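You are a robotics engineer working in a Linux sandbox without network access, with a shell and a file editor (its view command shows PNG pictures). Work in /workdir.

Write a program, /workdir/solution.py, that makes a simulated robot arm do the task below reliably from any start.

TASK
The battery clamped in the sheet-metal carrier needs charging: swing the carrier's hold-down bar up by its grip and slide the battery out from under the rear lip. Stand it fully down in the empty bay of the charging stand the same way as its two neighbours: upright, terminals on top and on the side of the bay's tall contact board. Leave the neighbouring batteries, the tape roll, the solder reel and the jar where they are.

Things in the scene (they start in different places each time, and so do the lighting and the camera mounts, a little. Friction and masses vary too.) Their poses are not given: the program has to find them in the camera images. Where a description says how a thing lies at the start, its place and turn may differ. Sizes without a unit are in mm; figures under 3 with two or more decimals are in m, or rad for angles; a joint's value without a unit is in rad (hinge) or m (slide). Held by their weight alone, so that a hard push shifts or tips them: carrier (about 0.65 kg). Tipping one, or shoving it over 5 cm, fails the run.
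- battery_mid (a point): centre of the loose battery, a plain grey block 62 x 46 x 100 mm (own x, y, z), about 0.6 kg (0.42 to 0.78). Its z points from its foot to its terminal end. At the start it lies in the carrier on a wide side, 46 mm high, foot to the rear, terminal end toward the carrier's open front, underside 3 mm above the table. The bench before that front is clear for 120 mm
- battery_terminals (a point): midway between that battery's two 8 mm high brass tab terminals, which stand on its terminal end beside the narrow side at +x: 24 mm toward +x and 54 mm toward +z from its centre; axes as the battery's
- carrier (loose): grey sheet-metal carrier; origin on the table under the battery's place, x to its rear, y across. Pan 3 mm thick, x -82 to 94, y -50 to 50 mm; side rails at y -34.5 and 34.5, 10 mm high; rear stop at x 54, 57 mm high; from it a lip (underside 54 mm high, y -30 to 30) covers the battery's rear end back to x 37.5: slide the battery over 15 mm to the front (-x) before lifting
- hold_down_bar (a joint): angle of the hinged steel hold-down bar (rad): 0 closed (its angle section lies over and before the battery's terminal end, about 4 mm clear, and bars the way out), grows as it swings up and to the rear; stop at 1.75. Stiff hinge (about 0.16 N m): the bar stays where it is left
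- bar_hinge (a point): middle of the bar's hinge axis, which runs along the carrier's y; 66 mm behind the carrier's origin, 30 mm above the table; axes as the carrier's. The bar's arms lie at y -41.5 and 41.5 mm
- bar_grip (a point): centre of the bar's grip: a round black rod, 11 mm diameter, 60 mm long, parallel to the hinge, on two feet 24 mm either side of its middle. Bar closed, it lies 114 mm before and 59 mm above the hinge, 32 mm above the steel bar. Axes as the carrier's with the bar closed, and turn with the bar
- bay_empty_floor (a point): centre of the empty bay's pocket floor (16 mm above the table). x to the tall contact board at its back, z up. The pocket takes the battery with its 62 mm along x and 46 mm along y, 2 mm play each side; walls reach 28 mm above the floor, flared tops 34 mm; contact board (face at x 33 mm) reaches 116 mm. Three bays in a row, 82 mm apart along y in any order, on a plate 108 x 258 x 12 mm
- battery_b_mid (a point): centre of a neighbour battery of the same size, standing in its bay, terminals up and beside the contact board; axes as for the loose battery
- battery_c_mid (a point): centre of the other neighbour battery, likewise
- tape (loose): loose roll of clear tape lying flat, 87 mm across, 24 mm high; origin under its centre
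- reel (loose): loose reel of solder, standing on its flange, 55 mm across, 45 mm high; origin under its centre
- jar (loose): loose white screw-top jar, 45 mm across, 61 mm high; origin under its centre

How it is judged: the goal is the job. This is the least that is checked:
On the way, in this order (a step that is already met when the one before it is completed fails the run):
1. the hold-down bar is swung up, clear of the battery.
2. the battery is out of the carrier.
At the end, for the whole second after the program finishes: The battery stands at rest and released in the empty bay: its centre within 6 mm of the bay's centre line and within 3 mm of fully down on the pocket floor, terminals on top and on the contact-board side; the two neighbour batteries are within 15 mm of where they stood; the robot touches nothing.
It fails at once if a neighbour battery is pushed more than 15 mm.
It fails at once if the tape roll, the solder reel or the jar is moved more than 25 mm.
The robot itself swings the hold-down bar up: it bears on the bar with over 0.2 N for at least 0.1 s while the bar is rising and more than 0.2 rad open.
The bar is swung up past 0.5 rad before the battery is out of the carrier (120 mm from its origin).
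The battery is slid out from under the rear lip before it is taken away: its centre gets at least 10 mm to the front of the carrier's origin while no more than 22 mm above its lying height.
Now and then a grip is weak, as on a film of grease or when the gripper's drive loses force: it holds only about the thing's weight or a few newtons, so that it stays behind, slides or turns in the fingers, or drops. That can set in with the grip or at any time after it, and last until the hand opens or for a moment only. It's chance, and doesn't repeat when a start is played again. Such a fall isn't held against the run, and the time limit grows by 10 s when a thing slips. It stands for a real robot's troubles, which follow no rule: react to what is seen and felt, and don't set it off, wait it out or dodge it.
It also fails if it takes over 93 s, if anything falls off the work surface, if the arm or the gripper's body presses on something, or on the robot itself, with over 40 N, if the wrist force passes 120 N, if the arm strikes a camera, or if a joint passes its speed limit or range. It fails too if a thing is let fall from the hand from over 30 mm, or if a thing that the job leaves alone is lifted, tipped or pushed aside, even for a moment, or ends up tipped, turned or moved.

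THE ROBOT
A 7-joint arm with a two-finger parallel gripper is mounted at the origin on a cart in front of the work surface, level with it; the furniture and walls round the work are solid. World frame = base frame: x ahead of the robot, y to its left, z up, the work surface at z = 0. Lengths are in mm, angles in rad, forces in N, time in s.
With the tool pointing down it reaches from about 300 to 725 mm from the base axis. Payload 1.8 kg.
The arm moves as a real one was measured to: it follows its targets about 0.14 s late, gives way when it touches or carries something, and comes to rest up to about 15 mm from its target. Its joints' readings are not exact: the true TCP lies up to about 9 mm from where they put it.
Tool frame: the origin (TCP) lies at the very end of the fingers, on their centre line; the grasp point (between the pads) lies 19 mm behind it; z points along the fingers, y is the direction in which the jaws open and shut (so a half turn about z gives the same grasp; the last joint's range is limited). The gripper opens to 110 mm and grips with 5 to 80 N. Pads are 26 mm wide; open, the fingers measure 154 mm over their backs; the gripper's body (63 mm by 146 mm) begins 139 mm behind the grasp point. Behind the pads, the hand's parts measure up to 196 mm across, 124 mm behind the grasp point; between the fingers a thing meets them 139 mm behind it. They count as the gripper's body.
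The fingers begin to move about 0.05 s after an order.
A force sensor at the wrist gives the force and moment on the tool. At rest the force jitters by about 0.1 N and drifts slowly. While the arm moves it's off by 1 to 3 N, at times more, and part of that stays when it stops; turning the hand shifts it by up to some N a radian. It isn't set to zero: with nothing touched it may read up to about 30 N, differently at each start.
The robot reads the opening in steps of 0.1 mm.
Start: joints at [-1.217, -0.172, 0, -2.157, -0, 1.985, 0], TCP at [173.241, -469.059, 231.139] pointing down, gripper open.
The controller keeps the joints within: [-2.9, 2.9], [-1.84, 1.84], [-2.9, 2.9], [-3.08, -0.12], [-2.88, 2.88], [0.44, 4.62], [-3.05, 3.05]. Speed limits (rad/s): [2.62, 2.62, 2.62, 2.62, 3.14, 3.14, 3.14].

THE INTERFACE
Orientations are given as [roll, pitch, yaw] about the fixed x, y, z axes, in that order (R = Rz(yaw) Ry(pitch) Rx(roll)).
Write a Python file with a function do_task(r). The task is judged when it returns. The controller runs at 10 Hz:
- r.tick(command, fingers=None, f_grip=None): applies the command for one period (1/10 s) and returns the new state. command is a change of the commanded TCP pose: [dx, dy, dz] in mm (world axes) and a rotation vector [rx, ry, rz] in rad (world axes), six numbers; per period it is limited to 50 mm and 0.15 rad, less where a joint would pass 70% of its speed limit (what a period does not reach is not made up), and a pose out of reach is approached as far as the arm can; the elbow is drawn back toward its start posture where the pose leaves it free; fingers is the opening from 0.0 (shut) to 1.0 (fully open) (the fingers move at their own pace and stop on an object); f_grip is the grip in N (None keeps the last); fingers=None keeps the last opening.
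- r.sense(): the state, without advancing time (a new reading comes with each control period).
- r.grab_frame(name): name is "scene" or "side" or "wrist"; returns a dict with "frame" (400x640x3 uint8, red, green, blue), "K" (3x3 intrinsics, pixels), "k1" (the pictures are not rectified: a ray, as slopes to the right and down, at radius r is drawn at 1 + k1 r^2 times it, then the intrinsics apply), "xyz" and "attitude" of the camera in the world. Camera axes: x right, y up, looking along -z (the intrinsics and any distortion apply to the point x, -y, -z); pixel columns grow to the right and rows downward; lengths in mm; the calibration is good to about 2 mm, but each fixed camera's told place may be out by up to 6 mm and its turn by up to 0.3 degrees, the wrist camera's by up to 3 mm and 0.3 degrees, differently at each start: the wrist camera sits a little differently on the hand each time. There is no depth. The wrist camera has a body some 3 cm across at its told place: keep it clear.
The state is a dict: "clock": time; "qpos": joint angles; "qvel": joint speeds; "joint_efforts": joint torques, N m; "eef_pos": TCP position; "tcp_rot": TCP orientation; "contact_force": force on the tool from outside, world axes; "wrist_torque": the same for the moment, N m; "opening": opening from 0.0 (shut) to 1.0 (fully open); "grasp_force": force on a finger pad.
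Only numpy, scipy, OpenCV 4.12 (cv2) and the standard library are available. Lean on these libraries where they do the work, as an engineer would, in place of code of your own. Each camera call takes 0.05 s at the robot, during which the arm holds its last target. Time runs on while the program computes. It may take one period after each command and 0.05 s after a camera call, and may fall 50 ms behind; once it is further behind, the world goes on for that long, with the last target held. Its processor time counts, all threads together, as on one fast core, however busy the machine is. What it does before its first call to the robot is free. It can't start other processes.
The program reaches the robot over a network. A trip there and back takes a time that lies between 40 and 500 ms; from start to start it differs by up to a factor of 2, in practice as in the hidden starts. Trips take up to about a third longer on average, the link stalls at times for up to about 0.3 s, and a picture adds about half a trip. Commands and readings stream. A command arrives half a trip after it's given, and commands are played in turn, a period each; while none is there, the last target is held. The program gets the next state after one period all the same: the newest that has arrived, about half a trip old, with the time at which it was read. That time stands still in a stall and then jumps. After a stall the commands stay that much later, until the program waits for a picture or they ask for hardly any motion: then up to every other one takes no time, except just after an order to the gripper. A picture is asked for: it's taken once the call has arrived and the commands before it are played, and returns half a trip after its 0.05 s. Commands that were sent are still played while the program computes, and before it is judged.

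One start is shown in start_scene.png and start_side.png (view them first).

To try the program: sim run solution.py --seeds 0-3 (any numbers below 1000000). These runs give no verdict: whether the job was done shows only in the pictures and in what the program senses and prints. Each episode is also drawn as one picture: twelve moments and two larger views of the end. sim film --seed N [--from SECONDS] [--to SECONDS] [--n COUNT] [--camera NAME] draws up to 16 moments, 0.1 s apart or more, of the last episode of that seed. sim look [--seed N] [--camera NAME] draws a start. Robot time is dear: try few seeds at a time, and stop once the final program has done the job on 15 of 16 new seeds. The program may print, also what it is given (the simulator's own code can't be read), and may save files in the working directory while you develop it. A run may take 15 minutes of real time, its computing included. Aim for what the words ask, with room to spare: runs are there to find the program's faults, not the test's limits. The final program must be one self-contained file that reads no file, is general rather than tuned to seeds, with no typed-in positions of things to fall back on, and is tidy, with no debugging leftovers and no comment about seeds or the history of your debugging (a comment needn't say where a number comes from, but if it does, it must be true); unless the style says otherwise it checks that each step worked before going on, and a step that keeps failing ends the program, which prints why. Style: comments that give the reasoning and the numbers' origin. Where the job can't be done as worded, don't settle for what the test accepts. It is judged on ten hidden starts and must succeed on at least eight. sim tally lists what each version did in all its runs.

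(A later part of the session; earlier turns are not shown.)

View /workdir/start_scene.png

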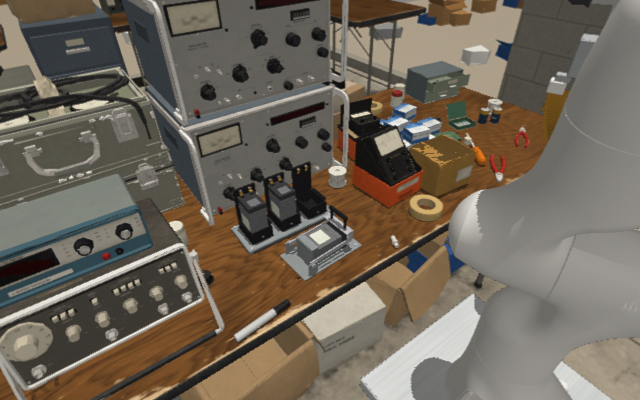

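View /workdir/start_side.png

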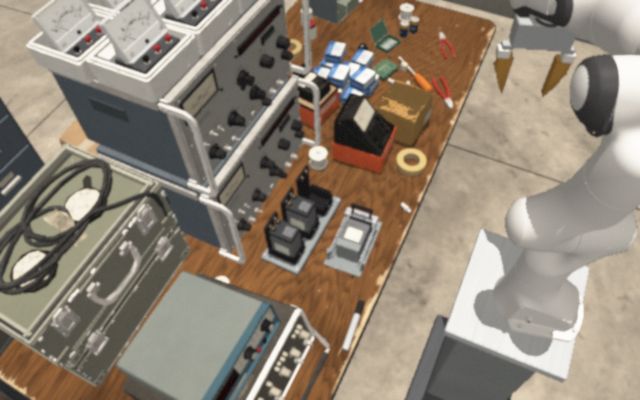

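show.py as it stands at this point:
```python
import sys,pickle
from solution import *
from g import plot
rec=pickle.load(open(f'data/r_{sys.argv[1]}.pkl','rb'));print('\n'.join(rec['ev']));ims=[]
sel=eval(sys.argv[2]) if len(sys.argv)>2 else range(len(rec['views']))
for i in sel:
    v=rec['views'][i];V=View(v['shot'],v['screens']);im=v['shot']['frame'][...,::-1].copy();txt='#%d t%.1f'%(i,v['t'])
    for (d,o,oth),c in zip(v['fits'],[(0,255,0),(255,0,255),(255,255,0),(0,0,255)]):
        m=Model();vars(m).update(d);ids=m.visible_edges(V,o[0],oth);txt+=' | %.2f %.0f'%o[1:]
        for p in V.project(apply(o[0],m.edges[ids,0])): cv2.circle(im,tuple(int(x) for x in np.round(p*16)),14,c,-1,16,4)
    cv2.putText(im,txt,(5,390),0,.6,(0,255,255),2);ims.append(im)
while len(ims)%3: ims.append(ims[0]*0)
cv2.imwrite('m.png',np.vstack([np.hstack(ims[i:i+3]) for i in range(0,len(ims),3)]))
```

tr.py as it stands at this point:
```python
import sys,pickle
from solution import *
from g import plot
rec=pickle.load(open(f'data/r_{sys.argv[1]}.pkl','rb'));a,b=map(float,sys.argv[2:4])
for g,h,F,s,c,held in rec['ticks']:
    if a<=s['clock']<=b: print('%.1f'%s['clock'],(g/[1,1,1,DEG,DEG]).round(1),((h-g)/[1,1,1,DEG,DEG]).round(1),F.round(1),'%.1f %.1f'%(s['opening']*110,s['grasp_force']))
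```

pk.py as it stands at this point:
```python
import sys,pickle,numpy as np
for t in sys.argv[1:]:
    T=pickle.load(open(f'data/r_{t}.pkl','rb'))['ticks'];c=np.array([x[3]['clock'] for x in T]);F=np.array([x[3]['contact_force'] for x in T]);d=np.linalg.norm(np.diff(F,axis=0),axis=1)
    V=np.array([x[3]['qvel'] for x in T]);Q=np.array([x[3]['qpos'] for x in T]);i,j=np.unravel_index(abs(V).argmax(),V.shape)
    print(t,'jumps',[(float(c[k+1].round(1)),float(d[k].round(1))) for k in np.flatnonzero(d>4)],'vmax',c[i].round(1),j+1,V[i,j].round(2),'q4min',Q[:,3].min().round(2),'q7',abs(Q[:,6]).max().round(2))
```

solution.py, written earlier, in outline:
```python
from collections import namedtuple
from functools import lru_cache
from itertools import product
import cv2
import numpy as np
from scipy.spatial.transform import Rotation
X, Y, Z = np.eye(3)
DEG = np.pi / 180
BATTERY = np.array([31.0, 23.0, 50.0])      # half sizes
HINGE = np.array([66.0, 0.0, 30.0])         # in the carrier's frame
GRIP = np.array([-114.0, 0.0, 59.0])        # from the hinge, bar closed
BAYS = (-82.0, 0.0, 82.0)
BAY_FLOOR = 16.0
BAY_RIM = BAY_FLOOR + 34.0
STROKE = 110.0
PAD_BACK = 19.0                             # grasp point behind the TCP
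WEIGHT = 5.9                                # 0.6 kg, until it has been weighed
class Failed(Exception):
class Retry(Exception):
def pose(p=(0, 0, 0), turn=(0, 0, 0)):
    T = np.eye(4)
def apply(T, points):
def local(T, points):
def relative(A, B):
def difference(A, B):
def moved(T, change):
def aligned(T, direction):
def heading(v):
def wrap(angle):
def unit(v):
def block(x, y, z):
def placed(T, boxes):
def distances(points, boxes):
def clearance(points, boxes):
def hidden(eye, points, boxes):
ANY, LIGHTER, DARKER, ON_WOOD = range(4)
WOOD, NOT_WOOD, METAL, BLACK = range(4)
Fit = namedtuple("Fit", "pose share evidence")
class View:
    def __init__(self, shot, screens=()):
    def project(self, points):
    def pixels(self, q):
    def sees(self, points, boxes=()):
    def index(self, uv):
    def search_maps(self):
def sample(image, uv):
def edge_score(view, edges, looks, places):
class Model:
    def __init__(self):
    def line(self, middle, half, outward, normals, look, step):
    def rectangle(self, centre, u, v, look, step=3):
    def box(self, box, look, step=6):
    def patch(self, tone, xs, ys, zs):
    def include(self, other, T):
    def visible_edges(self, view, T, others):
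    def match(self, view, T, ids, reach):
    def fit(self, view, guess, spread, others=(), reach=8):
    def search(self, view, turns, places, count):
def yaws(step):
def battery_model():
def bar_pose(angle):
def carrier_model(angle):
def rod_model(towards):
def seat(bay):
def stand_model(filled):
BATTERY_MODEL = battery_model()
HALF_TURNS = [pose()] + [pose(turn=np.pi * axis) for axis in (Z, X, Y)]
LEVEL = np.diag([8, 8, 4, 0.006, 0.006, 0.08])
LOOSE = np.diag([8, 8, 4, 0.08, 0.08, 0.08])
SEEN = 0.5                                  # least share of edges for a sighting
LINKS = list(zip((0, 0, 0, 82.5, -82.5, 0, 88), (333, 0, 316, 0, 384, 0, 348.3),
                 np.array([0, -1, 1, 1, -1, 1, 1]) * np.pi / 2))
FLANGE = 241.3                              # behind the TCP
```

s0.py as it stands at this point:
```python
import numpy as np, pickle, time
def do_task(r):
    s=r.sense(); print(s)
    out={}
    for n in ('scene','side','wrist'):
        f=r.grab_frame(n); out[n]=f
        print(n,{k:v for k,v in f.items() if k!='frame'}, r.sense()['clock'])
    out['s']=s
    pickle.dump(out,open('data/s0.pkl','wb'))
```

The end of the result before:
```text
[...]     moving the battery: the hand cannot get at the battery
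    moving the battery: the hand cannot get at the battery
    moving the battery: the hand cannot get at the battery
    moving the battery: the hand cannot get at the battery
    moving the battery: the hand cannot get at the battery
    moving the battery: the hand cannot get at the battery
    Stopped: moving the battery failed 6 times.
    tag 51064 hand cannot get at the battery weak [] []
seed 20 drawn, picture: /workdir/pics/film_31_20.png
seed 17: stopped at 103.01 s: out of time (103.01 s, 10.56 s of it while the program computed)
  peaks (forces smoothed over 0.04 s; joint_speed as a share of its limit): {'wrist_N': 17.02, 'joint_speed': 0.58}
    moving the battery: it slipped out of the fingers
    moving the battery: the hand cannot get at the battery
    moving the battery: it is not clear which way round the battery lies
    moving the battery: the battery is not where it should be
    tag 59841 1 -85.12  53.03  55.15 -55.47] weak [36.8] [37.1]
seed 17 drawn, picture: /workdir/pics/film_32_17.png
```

```bash
cd /workdir; python3 show.py 51064 '[0,2]' | grep -E 'survey|raise|find'; cp m.png a.png; python3 show.py 19640 'range(2,8)' | sed -n '1p;/raise_bar/,$p'; python3 tr.py 19640 20.2 23; cp m.png b.png; python3 -c "
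import cv2,numpy as np;cv2.imwrite('n.png',np.vstack([cv2.imread(x) for x in('a.png','b.png')]))"; python3 show.py 59841 'range(8,20)' | sed -n '1p;/INJ/,$p'; python3 tr.py 59841 36.5 37.2; python3 pk.py 26482
```

View /workdir/n.png

View /workdir/m.png

```text
  3.7 survey (0.45) [466.46 -49.36   4.26  -0.02  -0.11  86.42] [611.4   13.2    3.58   0.12  -0.04  -4.43] -82.0
 12.7 raise_bar (0.17) 1.6761514058840474
 17.2 find_battery (0.84) [467.14 -48.35  23.74  93.44  -3.01  -0.92]
 20.7 find_battery (0.77) [466.97 -48.34  23.67  94.01  -2.87  -0.64]
 23.9 find_battery (0.84) [466.92 -48.32  23.6   93.74  -3.01  -0.5 ]
 27.4 find_battery (0.84) [467.   -48.25  23.68  93.54  -2.96  -0.55]
 30.9 find_battery (0.80) [466.96 -47.85  24.24  93.9   -2.99  -0.49]
  3.6 survey (0.48) [438.44 146.09   1.47  -0.52   0.23 101.68] [604.63  39.09   3.18   0.08   0.09   4.04] 82.0
 10.7 raise_bar (0.16) 1.331931045020316
 10.7 choose_grip (0.01) [439.55 140.42  38.52 -78.32  42.  ] 88.0
 13.3 travel (0.06) [445.65 110.93  96.96 -78.32  42.  ]
 13.9 see_battery (0.19) [ 437.31  142.26   28.92  -13.25  120.49 -120.68] carrier [-3.16  0.34 25.87] bay [-159.67   32.74  -40.67]
 13.9 see_carrier (0.01) [436.94 144.72   1.48  -0.21   0.09 101.65] True
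 13.9 choose_grip (0.00) [438.62 136.41  39.94 -77.39  42.  ] 88.0
 15.7 settle err [ 0.67  0.79 -1.49 -0.15  0.06  0.12] F [ 0.15 -0.11 -0.16] open 88.0 gf 0.0
 16.1 grip err [ 0.75 -0.02 -1.32 -0.08  0.05  0.05] F [-0.68  0.06 -0.66] open 59.5 gf 70.0
 17.5 see_in_hand (0.01) [ 1.73 -0.67 -6.97 99.25 99.13 43.6 ] [-31.67  -1.38  26.97] [-0.12  0.07 -2.82]
 17.5 see_carrier (0.00) [436.76 145.12   1.45  -0.3    0.19 101.96] True
 18.6 see_in_hand (0.01) [ 1.61 -1.41 -7.27 99.27 99.07 43.61] [-30.81  -4.37  61.49] [ 0.13 -0.18 -4.5 ]
 18.6 choose_place (0.00) [467.09 -12.41  56.73 -62.39 -47.52]
 20.4 INJECT
 21.3 travel (0.04) [467.09 -12.41  78.73 -62.39 -47.52]
 21.9 !! see_in_hand the battery is not to be seen in the hand
 23.8 !! see_in_hand the battery is not to be seen in the hand
 25.5 !! see_in_hand the battery is not to be seen in the hand
 27.2 !! see_in_hand the battery is not to be seen in the hand
 28.8 !! see_in_hand the battery is not to be seen in the hand
 30.5 !! see_in_hand the battery is not to be seen in the hand
20.3 [461.9  15.3  88.  -65.9 -26.9] [-2.  17.6  0.2 -2.3 11.8] [ 0.4  1.  -4. ] 59.5 69.9
20.4 [463.6   6.1  88.  -64.7 -33.7] [-3.2 19.9 -0.5 -2.4 12.3] [-0.3  1.9 -2. ] 59.5 69.9
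20.5 [465.1  -2.   88.  -63.7 -39.8] [-4.3 21.7 -0.2 -2.1 12.5] [ 1.3  2.6 -4.4] 59.5 69.9
20.6 [466.2  -7.8  88.  -63.  -44.1] [-5.2 17.   3.9 -1.8 10.6] [-2.4  2.9 -1.5] 64.3 0.0
20.7 [466.9 -11.3  88.  -62.5 -46.7] [-3.   8.4 10.4 -1.3  6.9] [-2.7  1.3 -0.6] 64.9 0.0
20.8 [467.1 -12.4  88.  -62.4 -47.5] [-0.6  3.2 12.1 -0.6  3.1] [0.2 1.6 0.5] 65.0 0.8
20.9 [467.1 -12.4  86.9 -62.4 -47.5] [ 0.5  0.4 11.9 -0.1  0.3] [0.1 1.1 1.1] 65.0 0.8
21.0 [467.1 -12.4  84.5 -62.4 -47.5] [ 1.2 -0.1 14.   0.2 -0.9] [-2.2  2.1  3. ] 61.0 68.5
21.1 [467.1 -12.4  82.2 -62.4 -47.5] [ 1.3  0.2 16.4  0.4 -1.2] [-2.   1.6  2.3] 61.0 68.5
21.2 [467.1 -12.4  79.9 -62.4 -47.5] [ 2.  -0.2 18.8  0.5 -1.3] [-2.   1.4  2.9] 61.0 68.5
21.3 [467.1 -12.4  78.7 -62.4 -47.5] [ 3.3 -0.9 19.9  0.5 -1.4] [-2.7  1.3  3.4] 61.0 68.5
21.4 [467.1 -12.4  78.7 -62.4 -47.5] [ 4.6 -1.5 19.9  0.4 -1.6] [-2.6  1.   4.4] 61.0 68.5
21.5 [467.1 -12.4  78.7 -62.4 -47.5] [ 5.4 -1.7 19.9  0.4 -1.7] [-2.6  1.2  4.6] 61.0 68.5
21.6 [467.1 -12.4  78.7 -62.4 -47.5] [ 5.6 -1.7 19.9  0.4 -1.7] [-2.7  1.1  4.8] 61.0 68.5
22.0 [467.1 -12.4  78.7 -62.4 -47.5] [ 5.6 -1.6 19.9  0.4 -1.7] [-2.7  1.4  4.6] 61.0 68.5
22.1 [467.1 -12.4  78.7 -62.4 -47.5] [ 5.6 -1.6 19.9  0.4 -1.7] [-2.7  1.3  4.4] 61.0 68.5
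22.2 [467.1 -12.4  78.7 -62.4 -47.5] [ 5.6 -1.6 19.9  0.4 -1.7] [-2.7  1.3  4.4] 61.0 68.5
22.3 [467.2 -12.4  79.9 -62.4 -47.6] [ 5.5 -1.6 18.8  0.4 -1.7] [-2.6  1.4  4.7] 61.0 68.5
22.4 [467.6 -12.6  83.2 -62.4 -47.7] [ 5.  -1.4 15.4  0.3 -1.6] [-2.8  1.2  4.3] 61.0 68.5
22.5 [468.3 -12.8  88.8 -62.3 -47.9] [ 4.3 -1.2  9.9  0.3 -1.3] [-2.3  1.4  3.3] 61.0 68.5
22.6 [469.3 -13.1  96.7 -62.2 -48.2] [ 2.8 -0.5  2.3  0.2 -0.9] [-0.3  1.3 -0.9] 61.0 68.5
22.7 [470.4 -13.4 105.7 -62.2 -48.6] [ 0.9 -0.2 -6.4  0.  -0.4] [ 0.3  0.2 -5.1] 61.0 68.5
22.8 [471.4 -13.7 113.5 -62.1 -48.9] [ -1.1  -0.4 -13.2  -0.2   0.2] [-0.1  0.4 -5.2] 61.0 68.5
22.9 [472.1 -13.9 119.2 -62.1 -49.1] [ -1.7  -0.6 -14.8  -0.2   0.4] [-0.1 -0.  -4.7] 61.0 68.5
  3.6 survey (0.41) [460.48  64.26   5.6   -0.38   0.02  87.36] [603.83  47.04  10.02  -0.26   0.31   0.97] 0.0
 36.6 INJECT
 37.2 !! step it slipped out of the fingers
 38.5 release err [-0.09  1.47  0.04 -0.08 -0.01  0.15] F [-0.77  0.13  0.21] open 14.2 gf 0.0
 39.7 travel (0.01) [545.    47.81 215.     0.89  -8.  ]
 42.0 search_battery (1.49) [ 447.53   54.06   33.14 -125.28    7.59  123.33] 0.7991972 42.714092
 42.0 find_battery (1.51) [ 447.53   54.06   33.14 -125.28    7.59  123.33]
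 42.0 !! choose_grip the hand cannot get at the battery
 42.5 release err [-0.08  1.    0.03 -0.01 -0.01  0.11] F [-0.35  0.44  0.37] open 110.0 gf 0.0
 43.0 travel (0.01) [544.78  47.93 215.     0.84  -8.  ]
 45.0 search_battery (1.19) [ 450.55   54.     52.35 -104.54    6.64  140.55] 0.8806802 56.239563
 45.0 find_battery (1.21) [ 450.55   54.     52.35 -104.54    6.64  140.55]
 45.1 choose_place (0.02) [446.96 -98.39  41.54 128.43  16.68]
 45.1 choose_grip (0.05) [444.84  54.65  65.07 173.43   0.  ] 72.0
 48.0 travel (0.04) [444.84  54.65 135.07 173.43   0.  ]
 48.6 see_battery (0.14) [447.53  55.16  46.3    6.   107.2   -2.73] carrier [-6.72  9.53 44.24] bay [-156.34   10.59  -30.53]
 48.6 see_carrier (0.00) [458.26  65.75   4.8   -0.03  -0.02  87.11] True
 48.7 choose_place (0.04) [ 424.26 -101.96   41.5    54.82    6.65]
 48.7 choose_grip (0.07) [453.23  54.64  55.51  -5.18  24.  ] 60.0
 51.7 travel (0.05) [471.46  52.98 121.62  -5.18  24.  ]
 52.4 see_battery (0.15) [453.69  52.37  44.53  -4.15 -74.62  -5.19] carrier [-13.6    3.87  39.73] bay [-150.23    7.71  -32.28]
 52.4 see_carrier (0.01) [459.76  63.59   3.12  -0.05  -0.06  87.19] True
 52.5 choose_place (0.02) [447.08 -98.62  41.61 128.78  15.3 ]
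 52.5 choose_grip (0.06) [447.93  52.99  57.11 173.78   0.  ] 72.0
 55.5 travel (0.05) [447.93  52.99 127.11 173.78   0.  ]
 56.1 see_battery (0.16) [447.68  55.21  45.6  143.08  -7.85 105.33] carrier [-8.96 11.61 42.49] bay [-156.19   10.65  -31.24]
 56.1 see_carrier (0.01) [458.18  65.79   5.01  -0.01  -0.02  87.13] True
 56.1 choose_place (0.04) [ 424.25 -101.95   41.5    55.04    6.66]
 56.1 choose_grip (0.06) [453.38  54.72  54.81  -4.96  24.  ] 60.0
 56.9 release err [ 0.06 -0.61 -0.03  0.02  0.   -0.08] F [ 0.05 -0.06  0.16] open 85.8 gf 0.0
 58.1 travel (0.01) [447.87  52.61 215.   173.62  -8.  ]
 60.0 search_battery (0.98) [ 449.48   54.76   36.44 -126.42    5.78  121.22] 0.9054054 37.399994
 62.9 travel (0.05) [475. -70. 270.   0.  -8.]
 65.3 search_battery (1.74) [598.97  49.42  52.83 -52.66  61.46  86.31] 0.571417 22.284212
 66.5 travel (0.02) [475. 130. 270.   0.  -8.]
 68.7 search_battery (1.21) [ 449.5    51.03   32.72 -125.26    4.49  122.87] 0.8213423 75.8416
 68.7 find_battery (4.07) [ 449.5    51.03   32.72 -125.26    4.49  122.87]
 68.7 choose_place (0.02) [450.1  -76.13  42.   129.75  -1.05]
 68.7 choose_grip (0.06) [443.53  51.58  43.61 174.75   0.  ] 60.0
 72.1 travel (0.06) [443.53  51.58 113.61 174.75   0.  ]
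 72.8 see_battery (0.12) [449.69  53.99  39.13   4.31  89.92  -4.27] carrier [-12.21   7.88  34.12] bay [-154.16    9.42  -37.7 ]
 72.8 see_carrier (0.01) [458.15  65.7    5.07  -0.02   0.01  87.11] True
 72.8 choose_grip (0.02) [455.66  53.41  50.13 174.53   0.  ] 60.0
 75.5 settle err [ 0.41  1.69  0.38  0.03 -0.07  0.01] F [-0.25 -0.08  0.01] open 60.0 gf 0.0
 75.8 grip err [ 0.4   1.7   0.61  0.08 -0.08 -0.05] F [ 0.69 -0.12 -0.42] open 43.2 gf 70.0
 76.9 see_in_hand (0.01) [  9.01   0.59 -12.15  -0.03 -89.91   0.01] [-27.85   9.83  38.83] [ 0.43  0.27 -2.06]
 76.9 see_carrier (0.01) [457.89  65.39   4.96   0.01  -0.08  87.13] True
 78.0 see_in_hand (0.01) [  9.4    0.92 -13.08  -0.06 -89.95  -0.  ] [-25.95   7.6   71.61] [ 0.38  0.01 -4.88]
 78.0 choose_place (0.03) [ 416.49 -111.3    36.93   54.53    0.05]
 81.2 travel (0.06) [ 416.49 -111.3    58.93   54.53    0.05]
 81.7 see_in_hand (0.00) [  9.44   0.74 -13.11  -0.05 -90.03   0.  ] [-170.     28.14   47.  ] [-0.38 -0.23 -4.58]
 83.3 press_down (0.02) [ 424.01 -102.46   46.12   94.62   48.76  -93.94] [-182.51 -146.61  -31.57] [-4.81  1.68 16.56]
 83.8 release err [ 0.1   1.47  1.14 -0.12 -0.02  0.22] F [-0.36 -0.12  0.22] open 71.1 gf 0.0
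 84.6 choose_grip (0.01) [ 420.55 -107.37   57.09 -125.22   42.  ] 72.0
 88.1 travel (0.05) [ 403.19 -131.96  115.53 -125.22   42.  ]
 88.8 !! see_battery the battery is not where it should be
 89.6 release err [ 0.85  2.76 -0.13 -0.31 -0.35  0.41] F [0.2  0.15 0.34] open 85.8 gf 0.0
 91.5 travel (0.02) [ 403.25 -131.22  215.   -124.64   -8.  ]
 93.0 search_battery (0.56) [ 421.65 -101.03   31.45 -101.32  -52.96  -87.83] 0.9054914 54.08757
 93.0 find_battery (0.59) [ 421.65 -101.03   31.45 -101.32  -52.96  -87.83]
 93.0 choose_grip (0.01) [425.01 -96.13  41.62  55.55  42.  ] 72.0
 96.5 travel (0.05) [442.04 -71.3  100.06  55.55  42.  ]
 97.4 see_battery (0.09) [421.72 -99.21  36.25 -99.19 -51.61 -90.09] carrier [-166.18   27.87   31.48] bay [-184.7  -143.27  -41.43]
 97.4 choose_grip (0.00) [425.13 -94.31  46.68  55.15  42.  ] 72.0
100.1 settle err [-0.03 -0.42  0.31 -0.09 -0.01 -0.03] F [-0.13 -0.25  0.56] open 72.1 gf 0.0
100.5 grip err [ 0.15  0.06  0.3  -0.08 -0.07  0.06] F [-0.07  0.64  0.36] open 43.2 gf 70.0
101.6 see_in_hand (0.01) [  1.82   0.58 -11.02   0.1  124.53  -0.07] [-164.67   26.07   65.85] [-0.31  0.14 -5.19]
101.6 choose_place (0.01) [419.01 -85.12  53.03  55.15 -55.47]
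36.5 [524.8  45.7 155.6   1.  -15.3] [-4.2 -4.6 -0.4  0.2 -0.2] [-0.3 -0.2 -4.7] 43.0 70.0
36.6 [526.8  45.8 155.6   1.  -15.3] [-2.7  1.2  0.9  0.2 -0.1] [-0.8 -0.  -4.3] 43.0 70.0
36.7 [532.5  46.  155.6   1.  -15.3] [-6.6  2.6  1.   0.3 -0. ] [-0.1  0.3 -5.2] 43.0 70.0
36.8 [542.   46.3 155.6   1.  -15.3] [-12.8   2.6   2.9   0.2  -0.2] [-1.2 -0.   0.2] 48.3 0.0
36.9 [555.4  46.8 155.6   1.  -15.3] [-18.6   2.9   8.8   0.1  -0.9] [-1.1 -1.2 -0.7] 49.0 0.0
37.0 [568.7  47.3 155.6   1.  -15.3] [-22.6   3.4  13.9   0.1  -1.3] [-1.4  0.3  0.7] 49.0 0.0
37.1 [578.2  47.6 155.6   1.  -15.3] [-20.9   3.9  16.6   0.2  -1.4] [-0.5 -0.4  0.6] 49.0 0.0
26482 jumps [(21.5, 7.0), (21.6, 4.2), (28.1, 5.1), (32.2, 5.0), (36.8, 6.1), (43.5, 6.0), (48.8, 12.7), (48.9, 8.7), (59.0, 6.0), (68.6, 10.0), (69.4, 7.5)] vmax 51.7 7 2.27 q4min -2.86 q7 2.57
```

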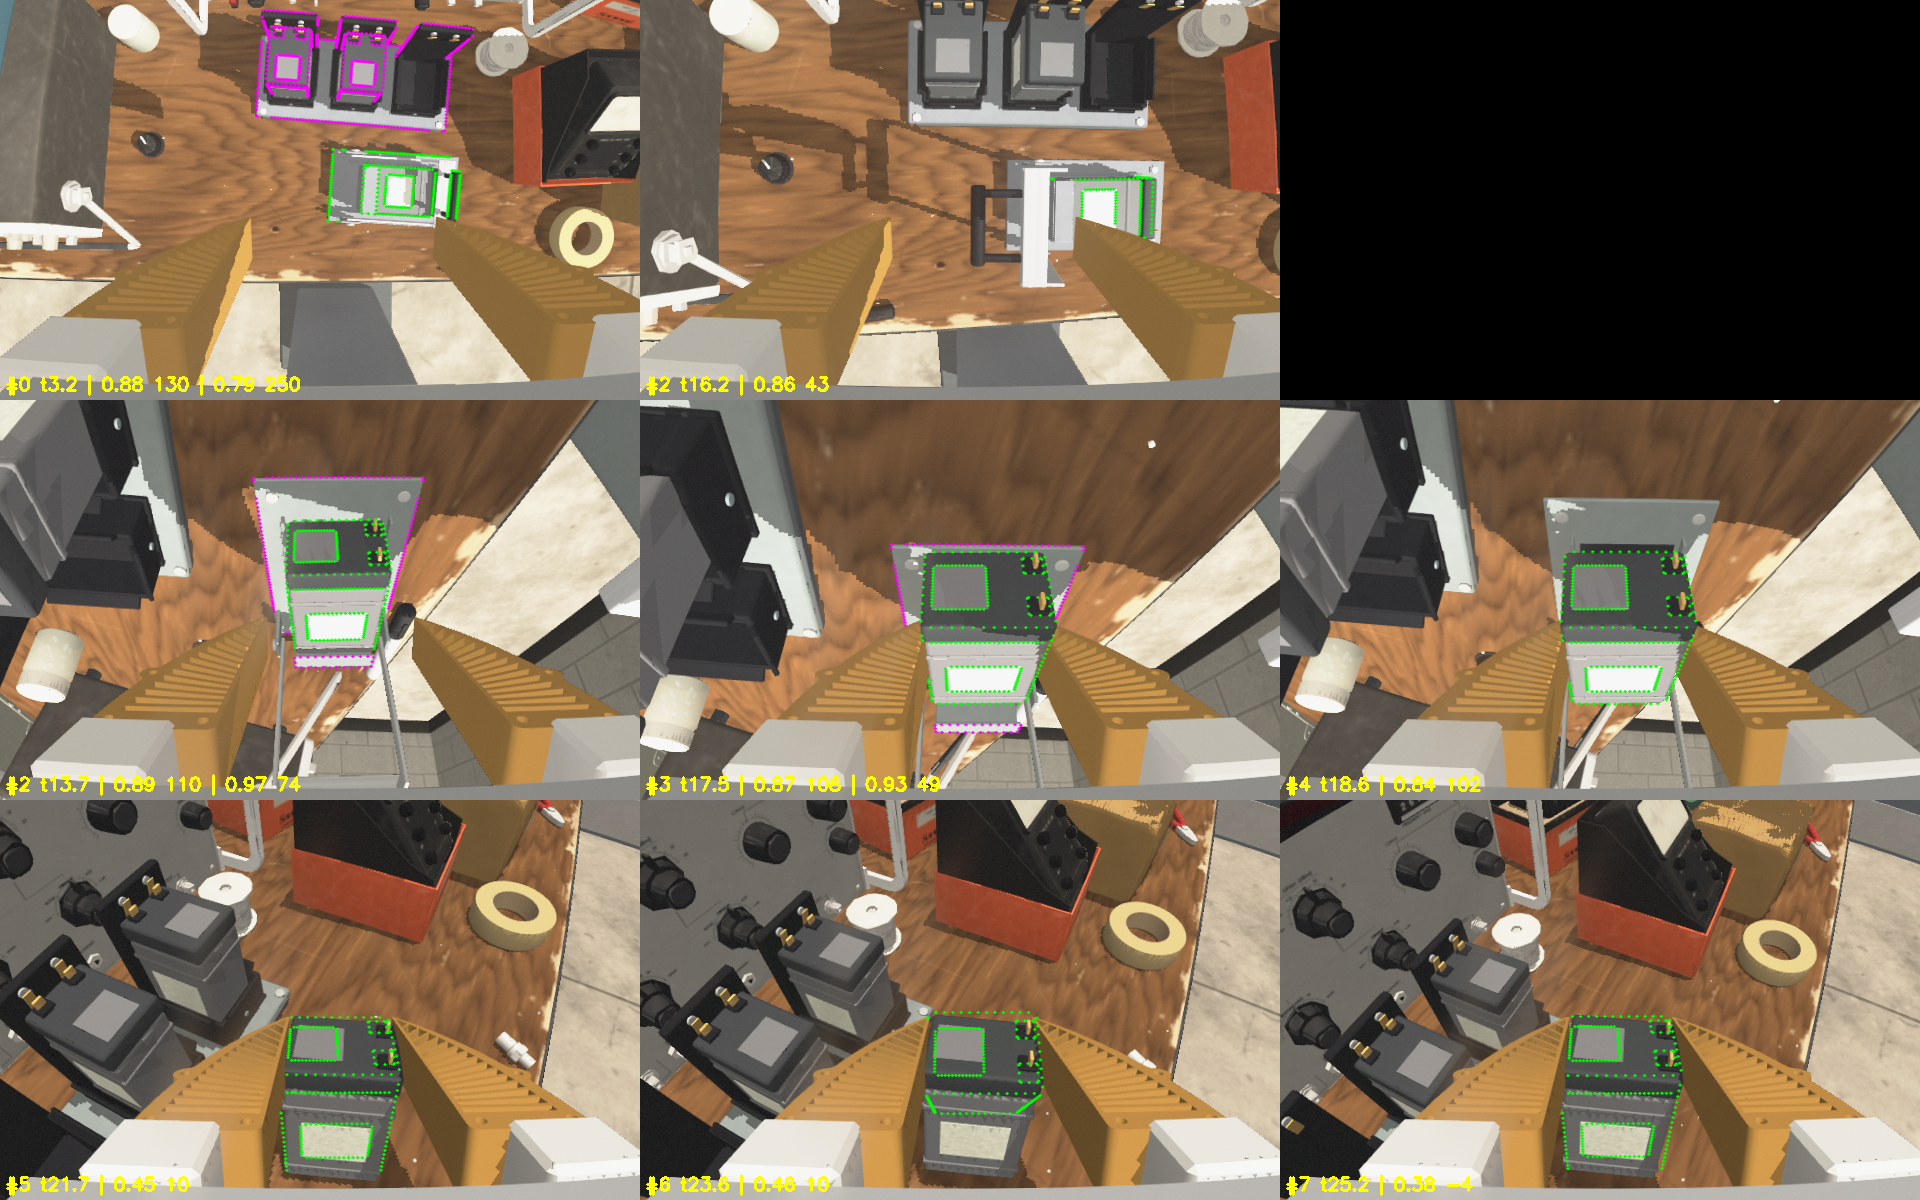

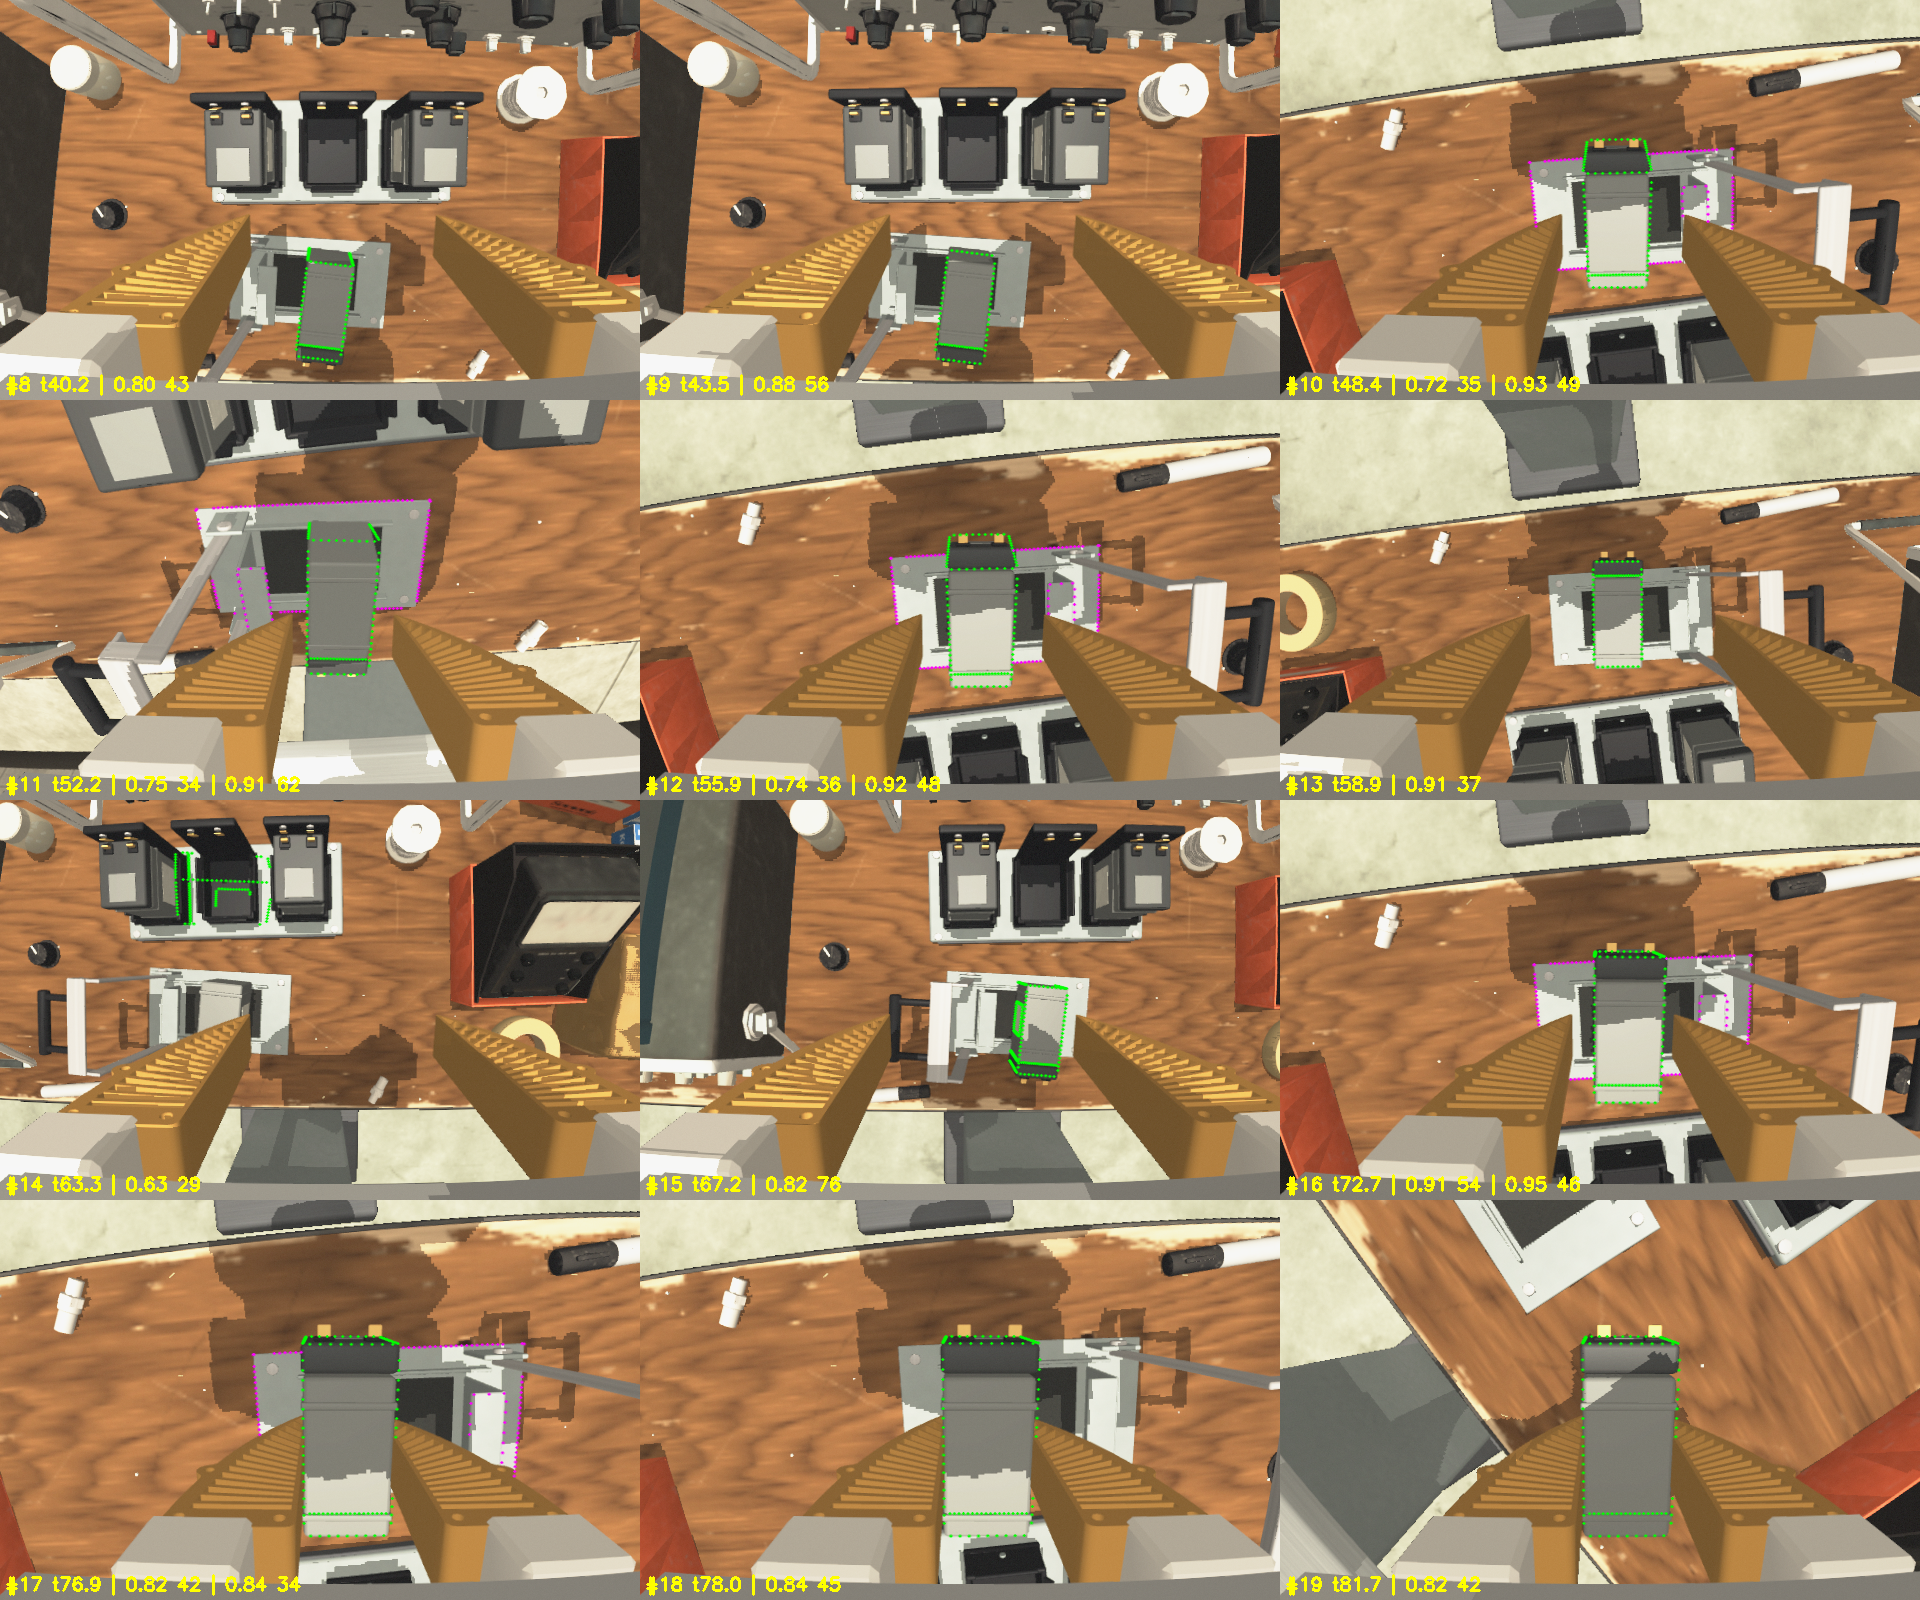

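```bash
cd /workdir; for s in $(seq 100 159); do sim look --seed $s --camera side | grep -oP '/workdir\S+png' | sed "s/^/$s /"; done > looks.txt; cat > lay.py <<'E'
import pickle
from solution import *
ref=pickle.load(open('data/s0.pkl','rb'))['side'];sift=cv2.SIFT_create();k0,d0=sift.detectAndCompute(ref['frame'],None);out=[]
for l in open('looks.txt'):
    s,fn=l.split();im=cv2.imread(fn)[...,::-1].copy();k,d=sift.detectAndCompute(im,None)
    m=[a for a,b in cv2.BFMatcher().knnMatch(d,d0,2) if a.distance<.75*b.distance and 230<k0[a.trainIdx].pt[0]<470]
    H,_=cv2.estimateAffinePartial2D(np.float32([k[a.queryIdx].pt for a in m]),np.float32([k0[a.trainIdx].pt for a in m]))
    v=View(dict(ref,frame=cv2.warpAffine(im,H,(640,400))));P=Job.places(8)
    c,=carrier_model(0).search(v,yaws(4*DEG),P[P[:,0]<540],1);t,=stand_model(()).search(v,yaws(4*DEG),P[P[:,0]>540],1)
    out.append([int(s),*c[:2,3],heading(c[:,0])/DEG,*t[:2,3],heading(t[:,0])/DEG])
out=np.array(out).round().astype(int);print(out[out[:,2].argsort()])
E
python3 lay.py
```

```text
[[ 107  468  -68   88  604  108    8]
 [ 123  452  -44   88  596   44   -4]
 [ 137  460  -44   88  612  100   -4]
 [ 152  460  -36  -92  596   84    0]
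 [ 136  436  -28  -80  596   12   -4]
 [ 142  444  -28  120  604  116   -4]
 [ 102  476  -28   88  612   28    0]
 [ 135  444  -20  108  612   36    0]
 [ 148  444  -12   88  604   28   -4]
 [ 156  444  -12  108  604    4   -4]
 [ 110  428  -12   96  564   68    4]
 [ 159  460   -4  -92  604   12    4]
 [ 114  436    4  -84  588   12   -4]
 [ 106  476    4   88  612   20   -4]
 [ 124  452   12   88  596   76    4]
 [ 134  460   12   96  596   68    4]
 [ 155  436   12  100  604   20   -4]
 [ 140  444   20   88  588   60   -4]
 [ 122  444   20   80  596   28   -4]
 [ 126  444   28  104  604   92    4]
 [ 154  444   28   88  604  108   -4]
 [ 130  444   28  -76  612   28    0]
 [ 127  436   28  108  612   52    4]
 [ 146  452   28 -100  604   12    4]
 [ 138  460   36  -92  596  100    4]
 [ 131  436   36  108  596   76    0]
 [ 153  444   44  100  612   28    0]
 [ 144  452   44   88  612  -20    4]
 [ 120  444   44 -112  604   52    4]
 [ 113  436   44  -84  580   44   -4]
 [ 117  452   52  100  596   -4    4]
 [ 151  444   52  100  604   60    0]
 [ 103  428   60   88  612   44   -4]
 [ 149  444   60   84  604   52   -4]
 [ 121  444   60   80  596  100    4]
 [ 101  428   60  100  588   84    8]
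 [ 132  444   68   84  596   12    4]
 [ 128  436   76  100  588   44    4]
 [ 129  460   76   84  604   28   -4]
 [ 141  436   76  -80  596   68    4]
 [ 125  452   84 -100  604   60    4]
 [ 104  460   92 -100  612   68    0]
 [ 115  444   92  100  604   52    0]
 [ 150  444  100   88  612   76   -4]
 [ 100  468  108  -92  612  -20    4]
 [ 157  444  108   84  596   44    4]
 [ 145  460  116   96  604    4    0]
 [ 118  460  116   56  604  -36    4]
 [ 143  452  124  108  612   20   -4]
 [ 147  452  132 -104  596   12    4]
 [ 108  444  132   80  604   36    4]
 [ 112  436  132 -108  612   12   -4]
 [ 105  460  140 -100  612   36    4]
 [ 133  444  140   88  604   20    4]
 [ 116  436  140   88  588   36    4]
 [ 119  460  164   92  596   52   -4]
 [ 158  444  164   88  604  124    8]
 [ 109  460  172 -100  604   36    0]
 [ 111  452  172   72  612   28    4]
 [ 139  460  172   92  596   -4   -4]]
```

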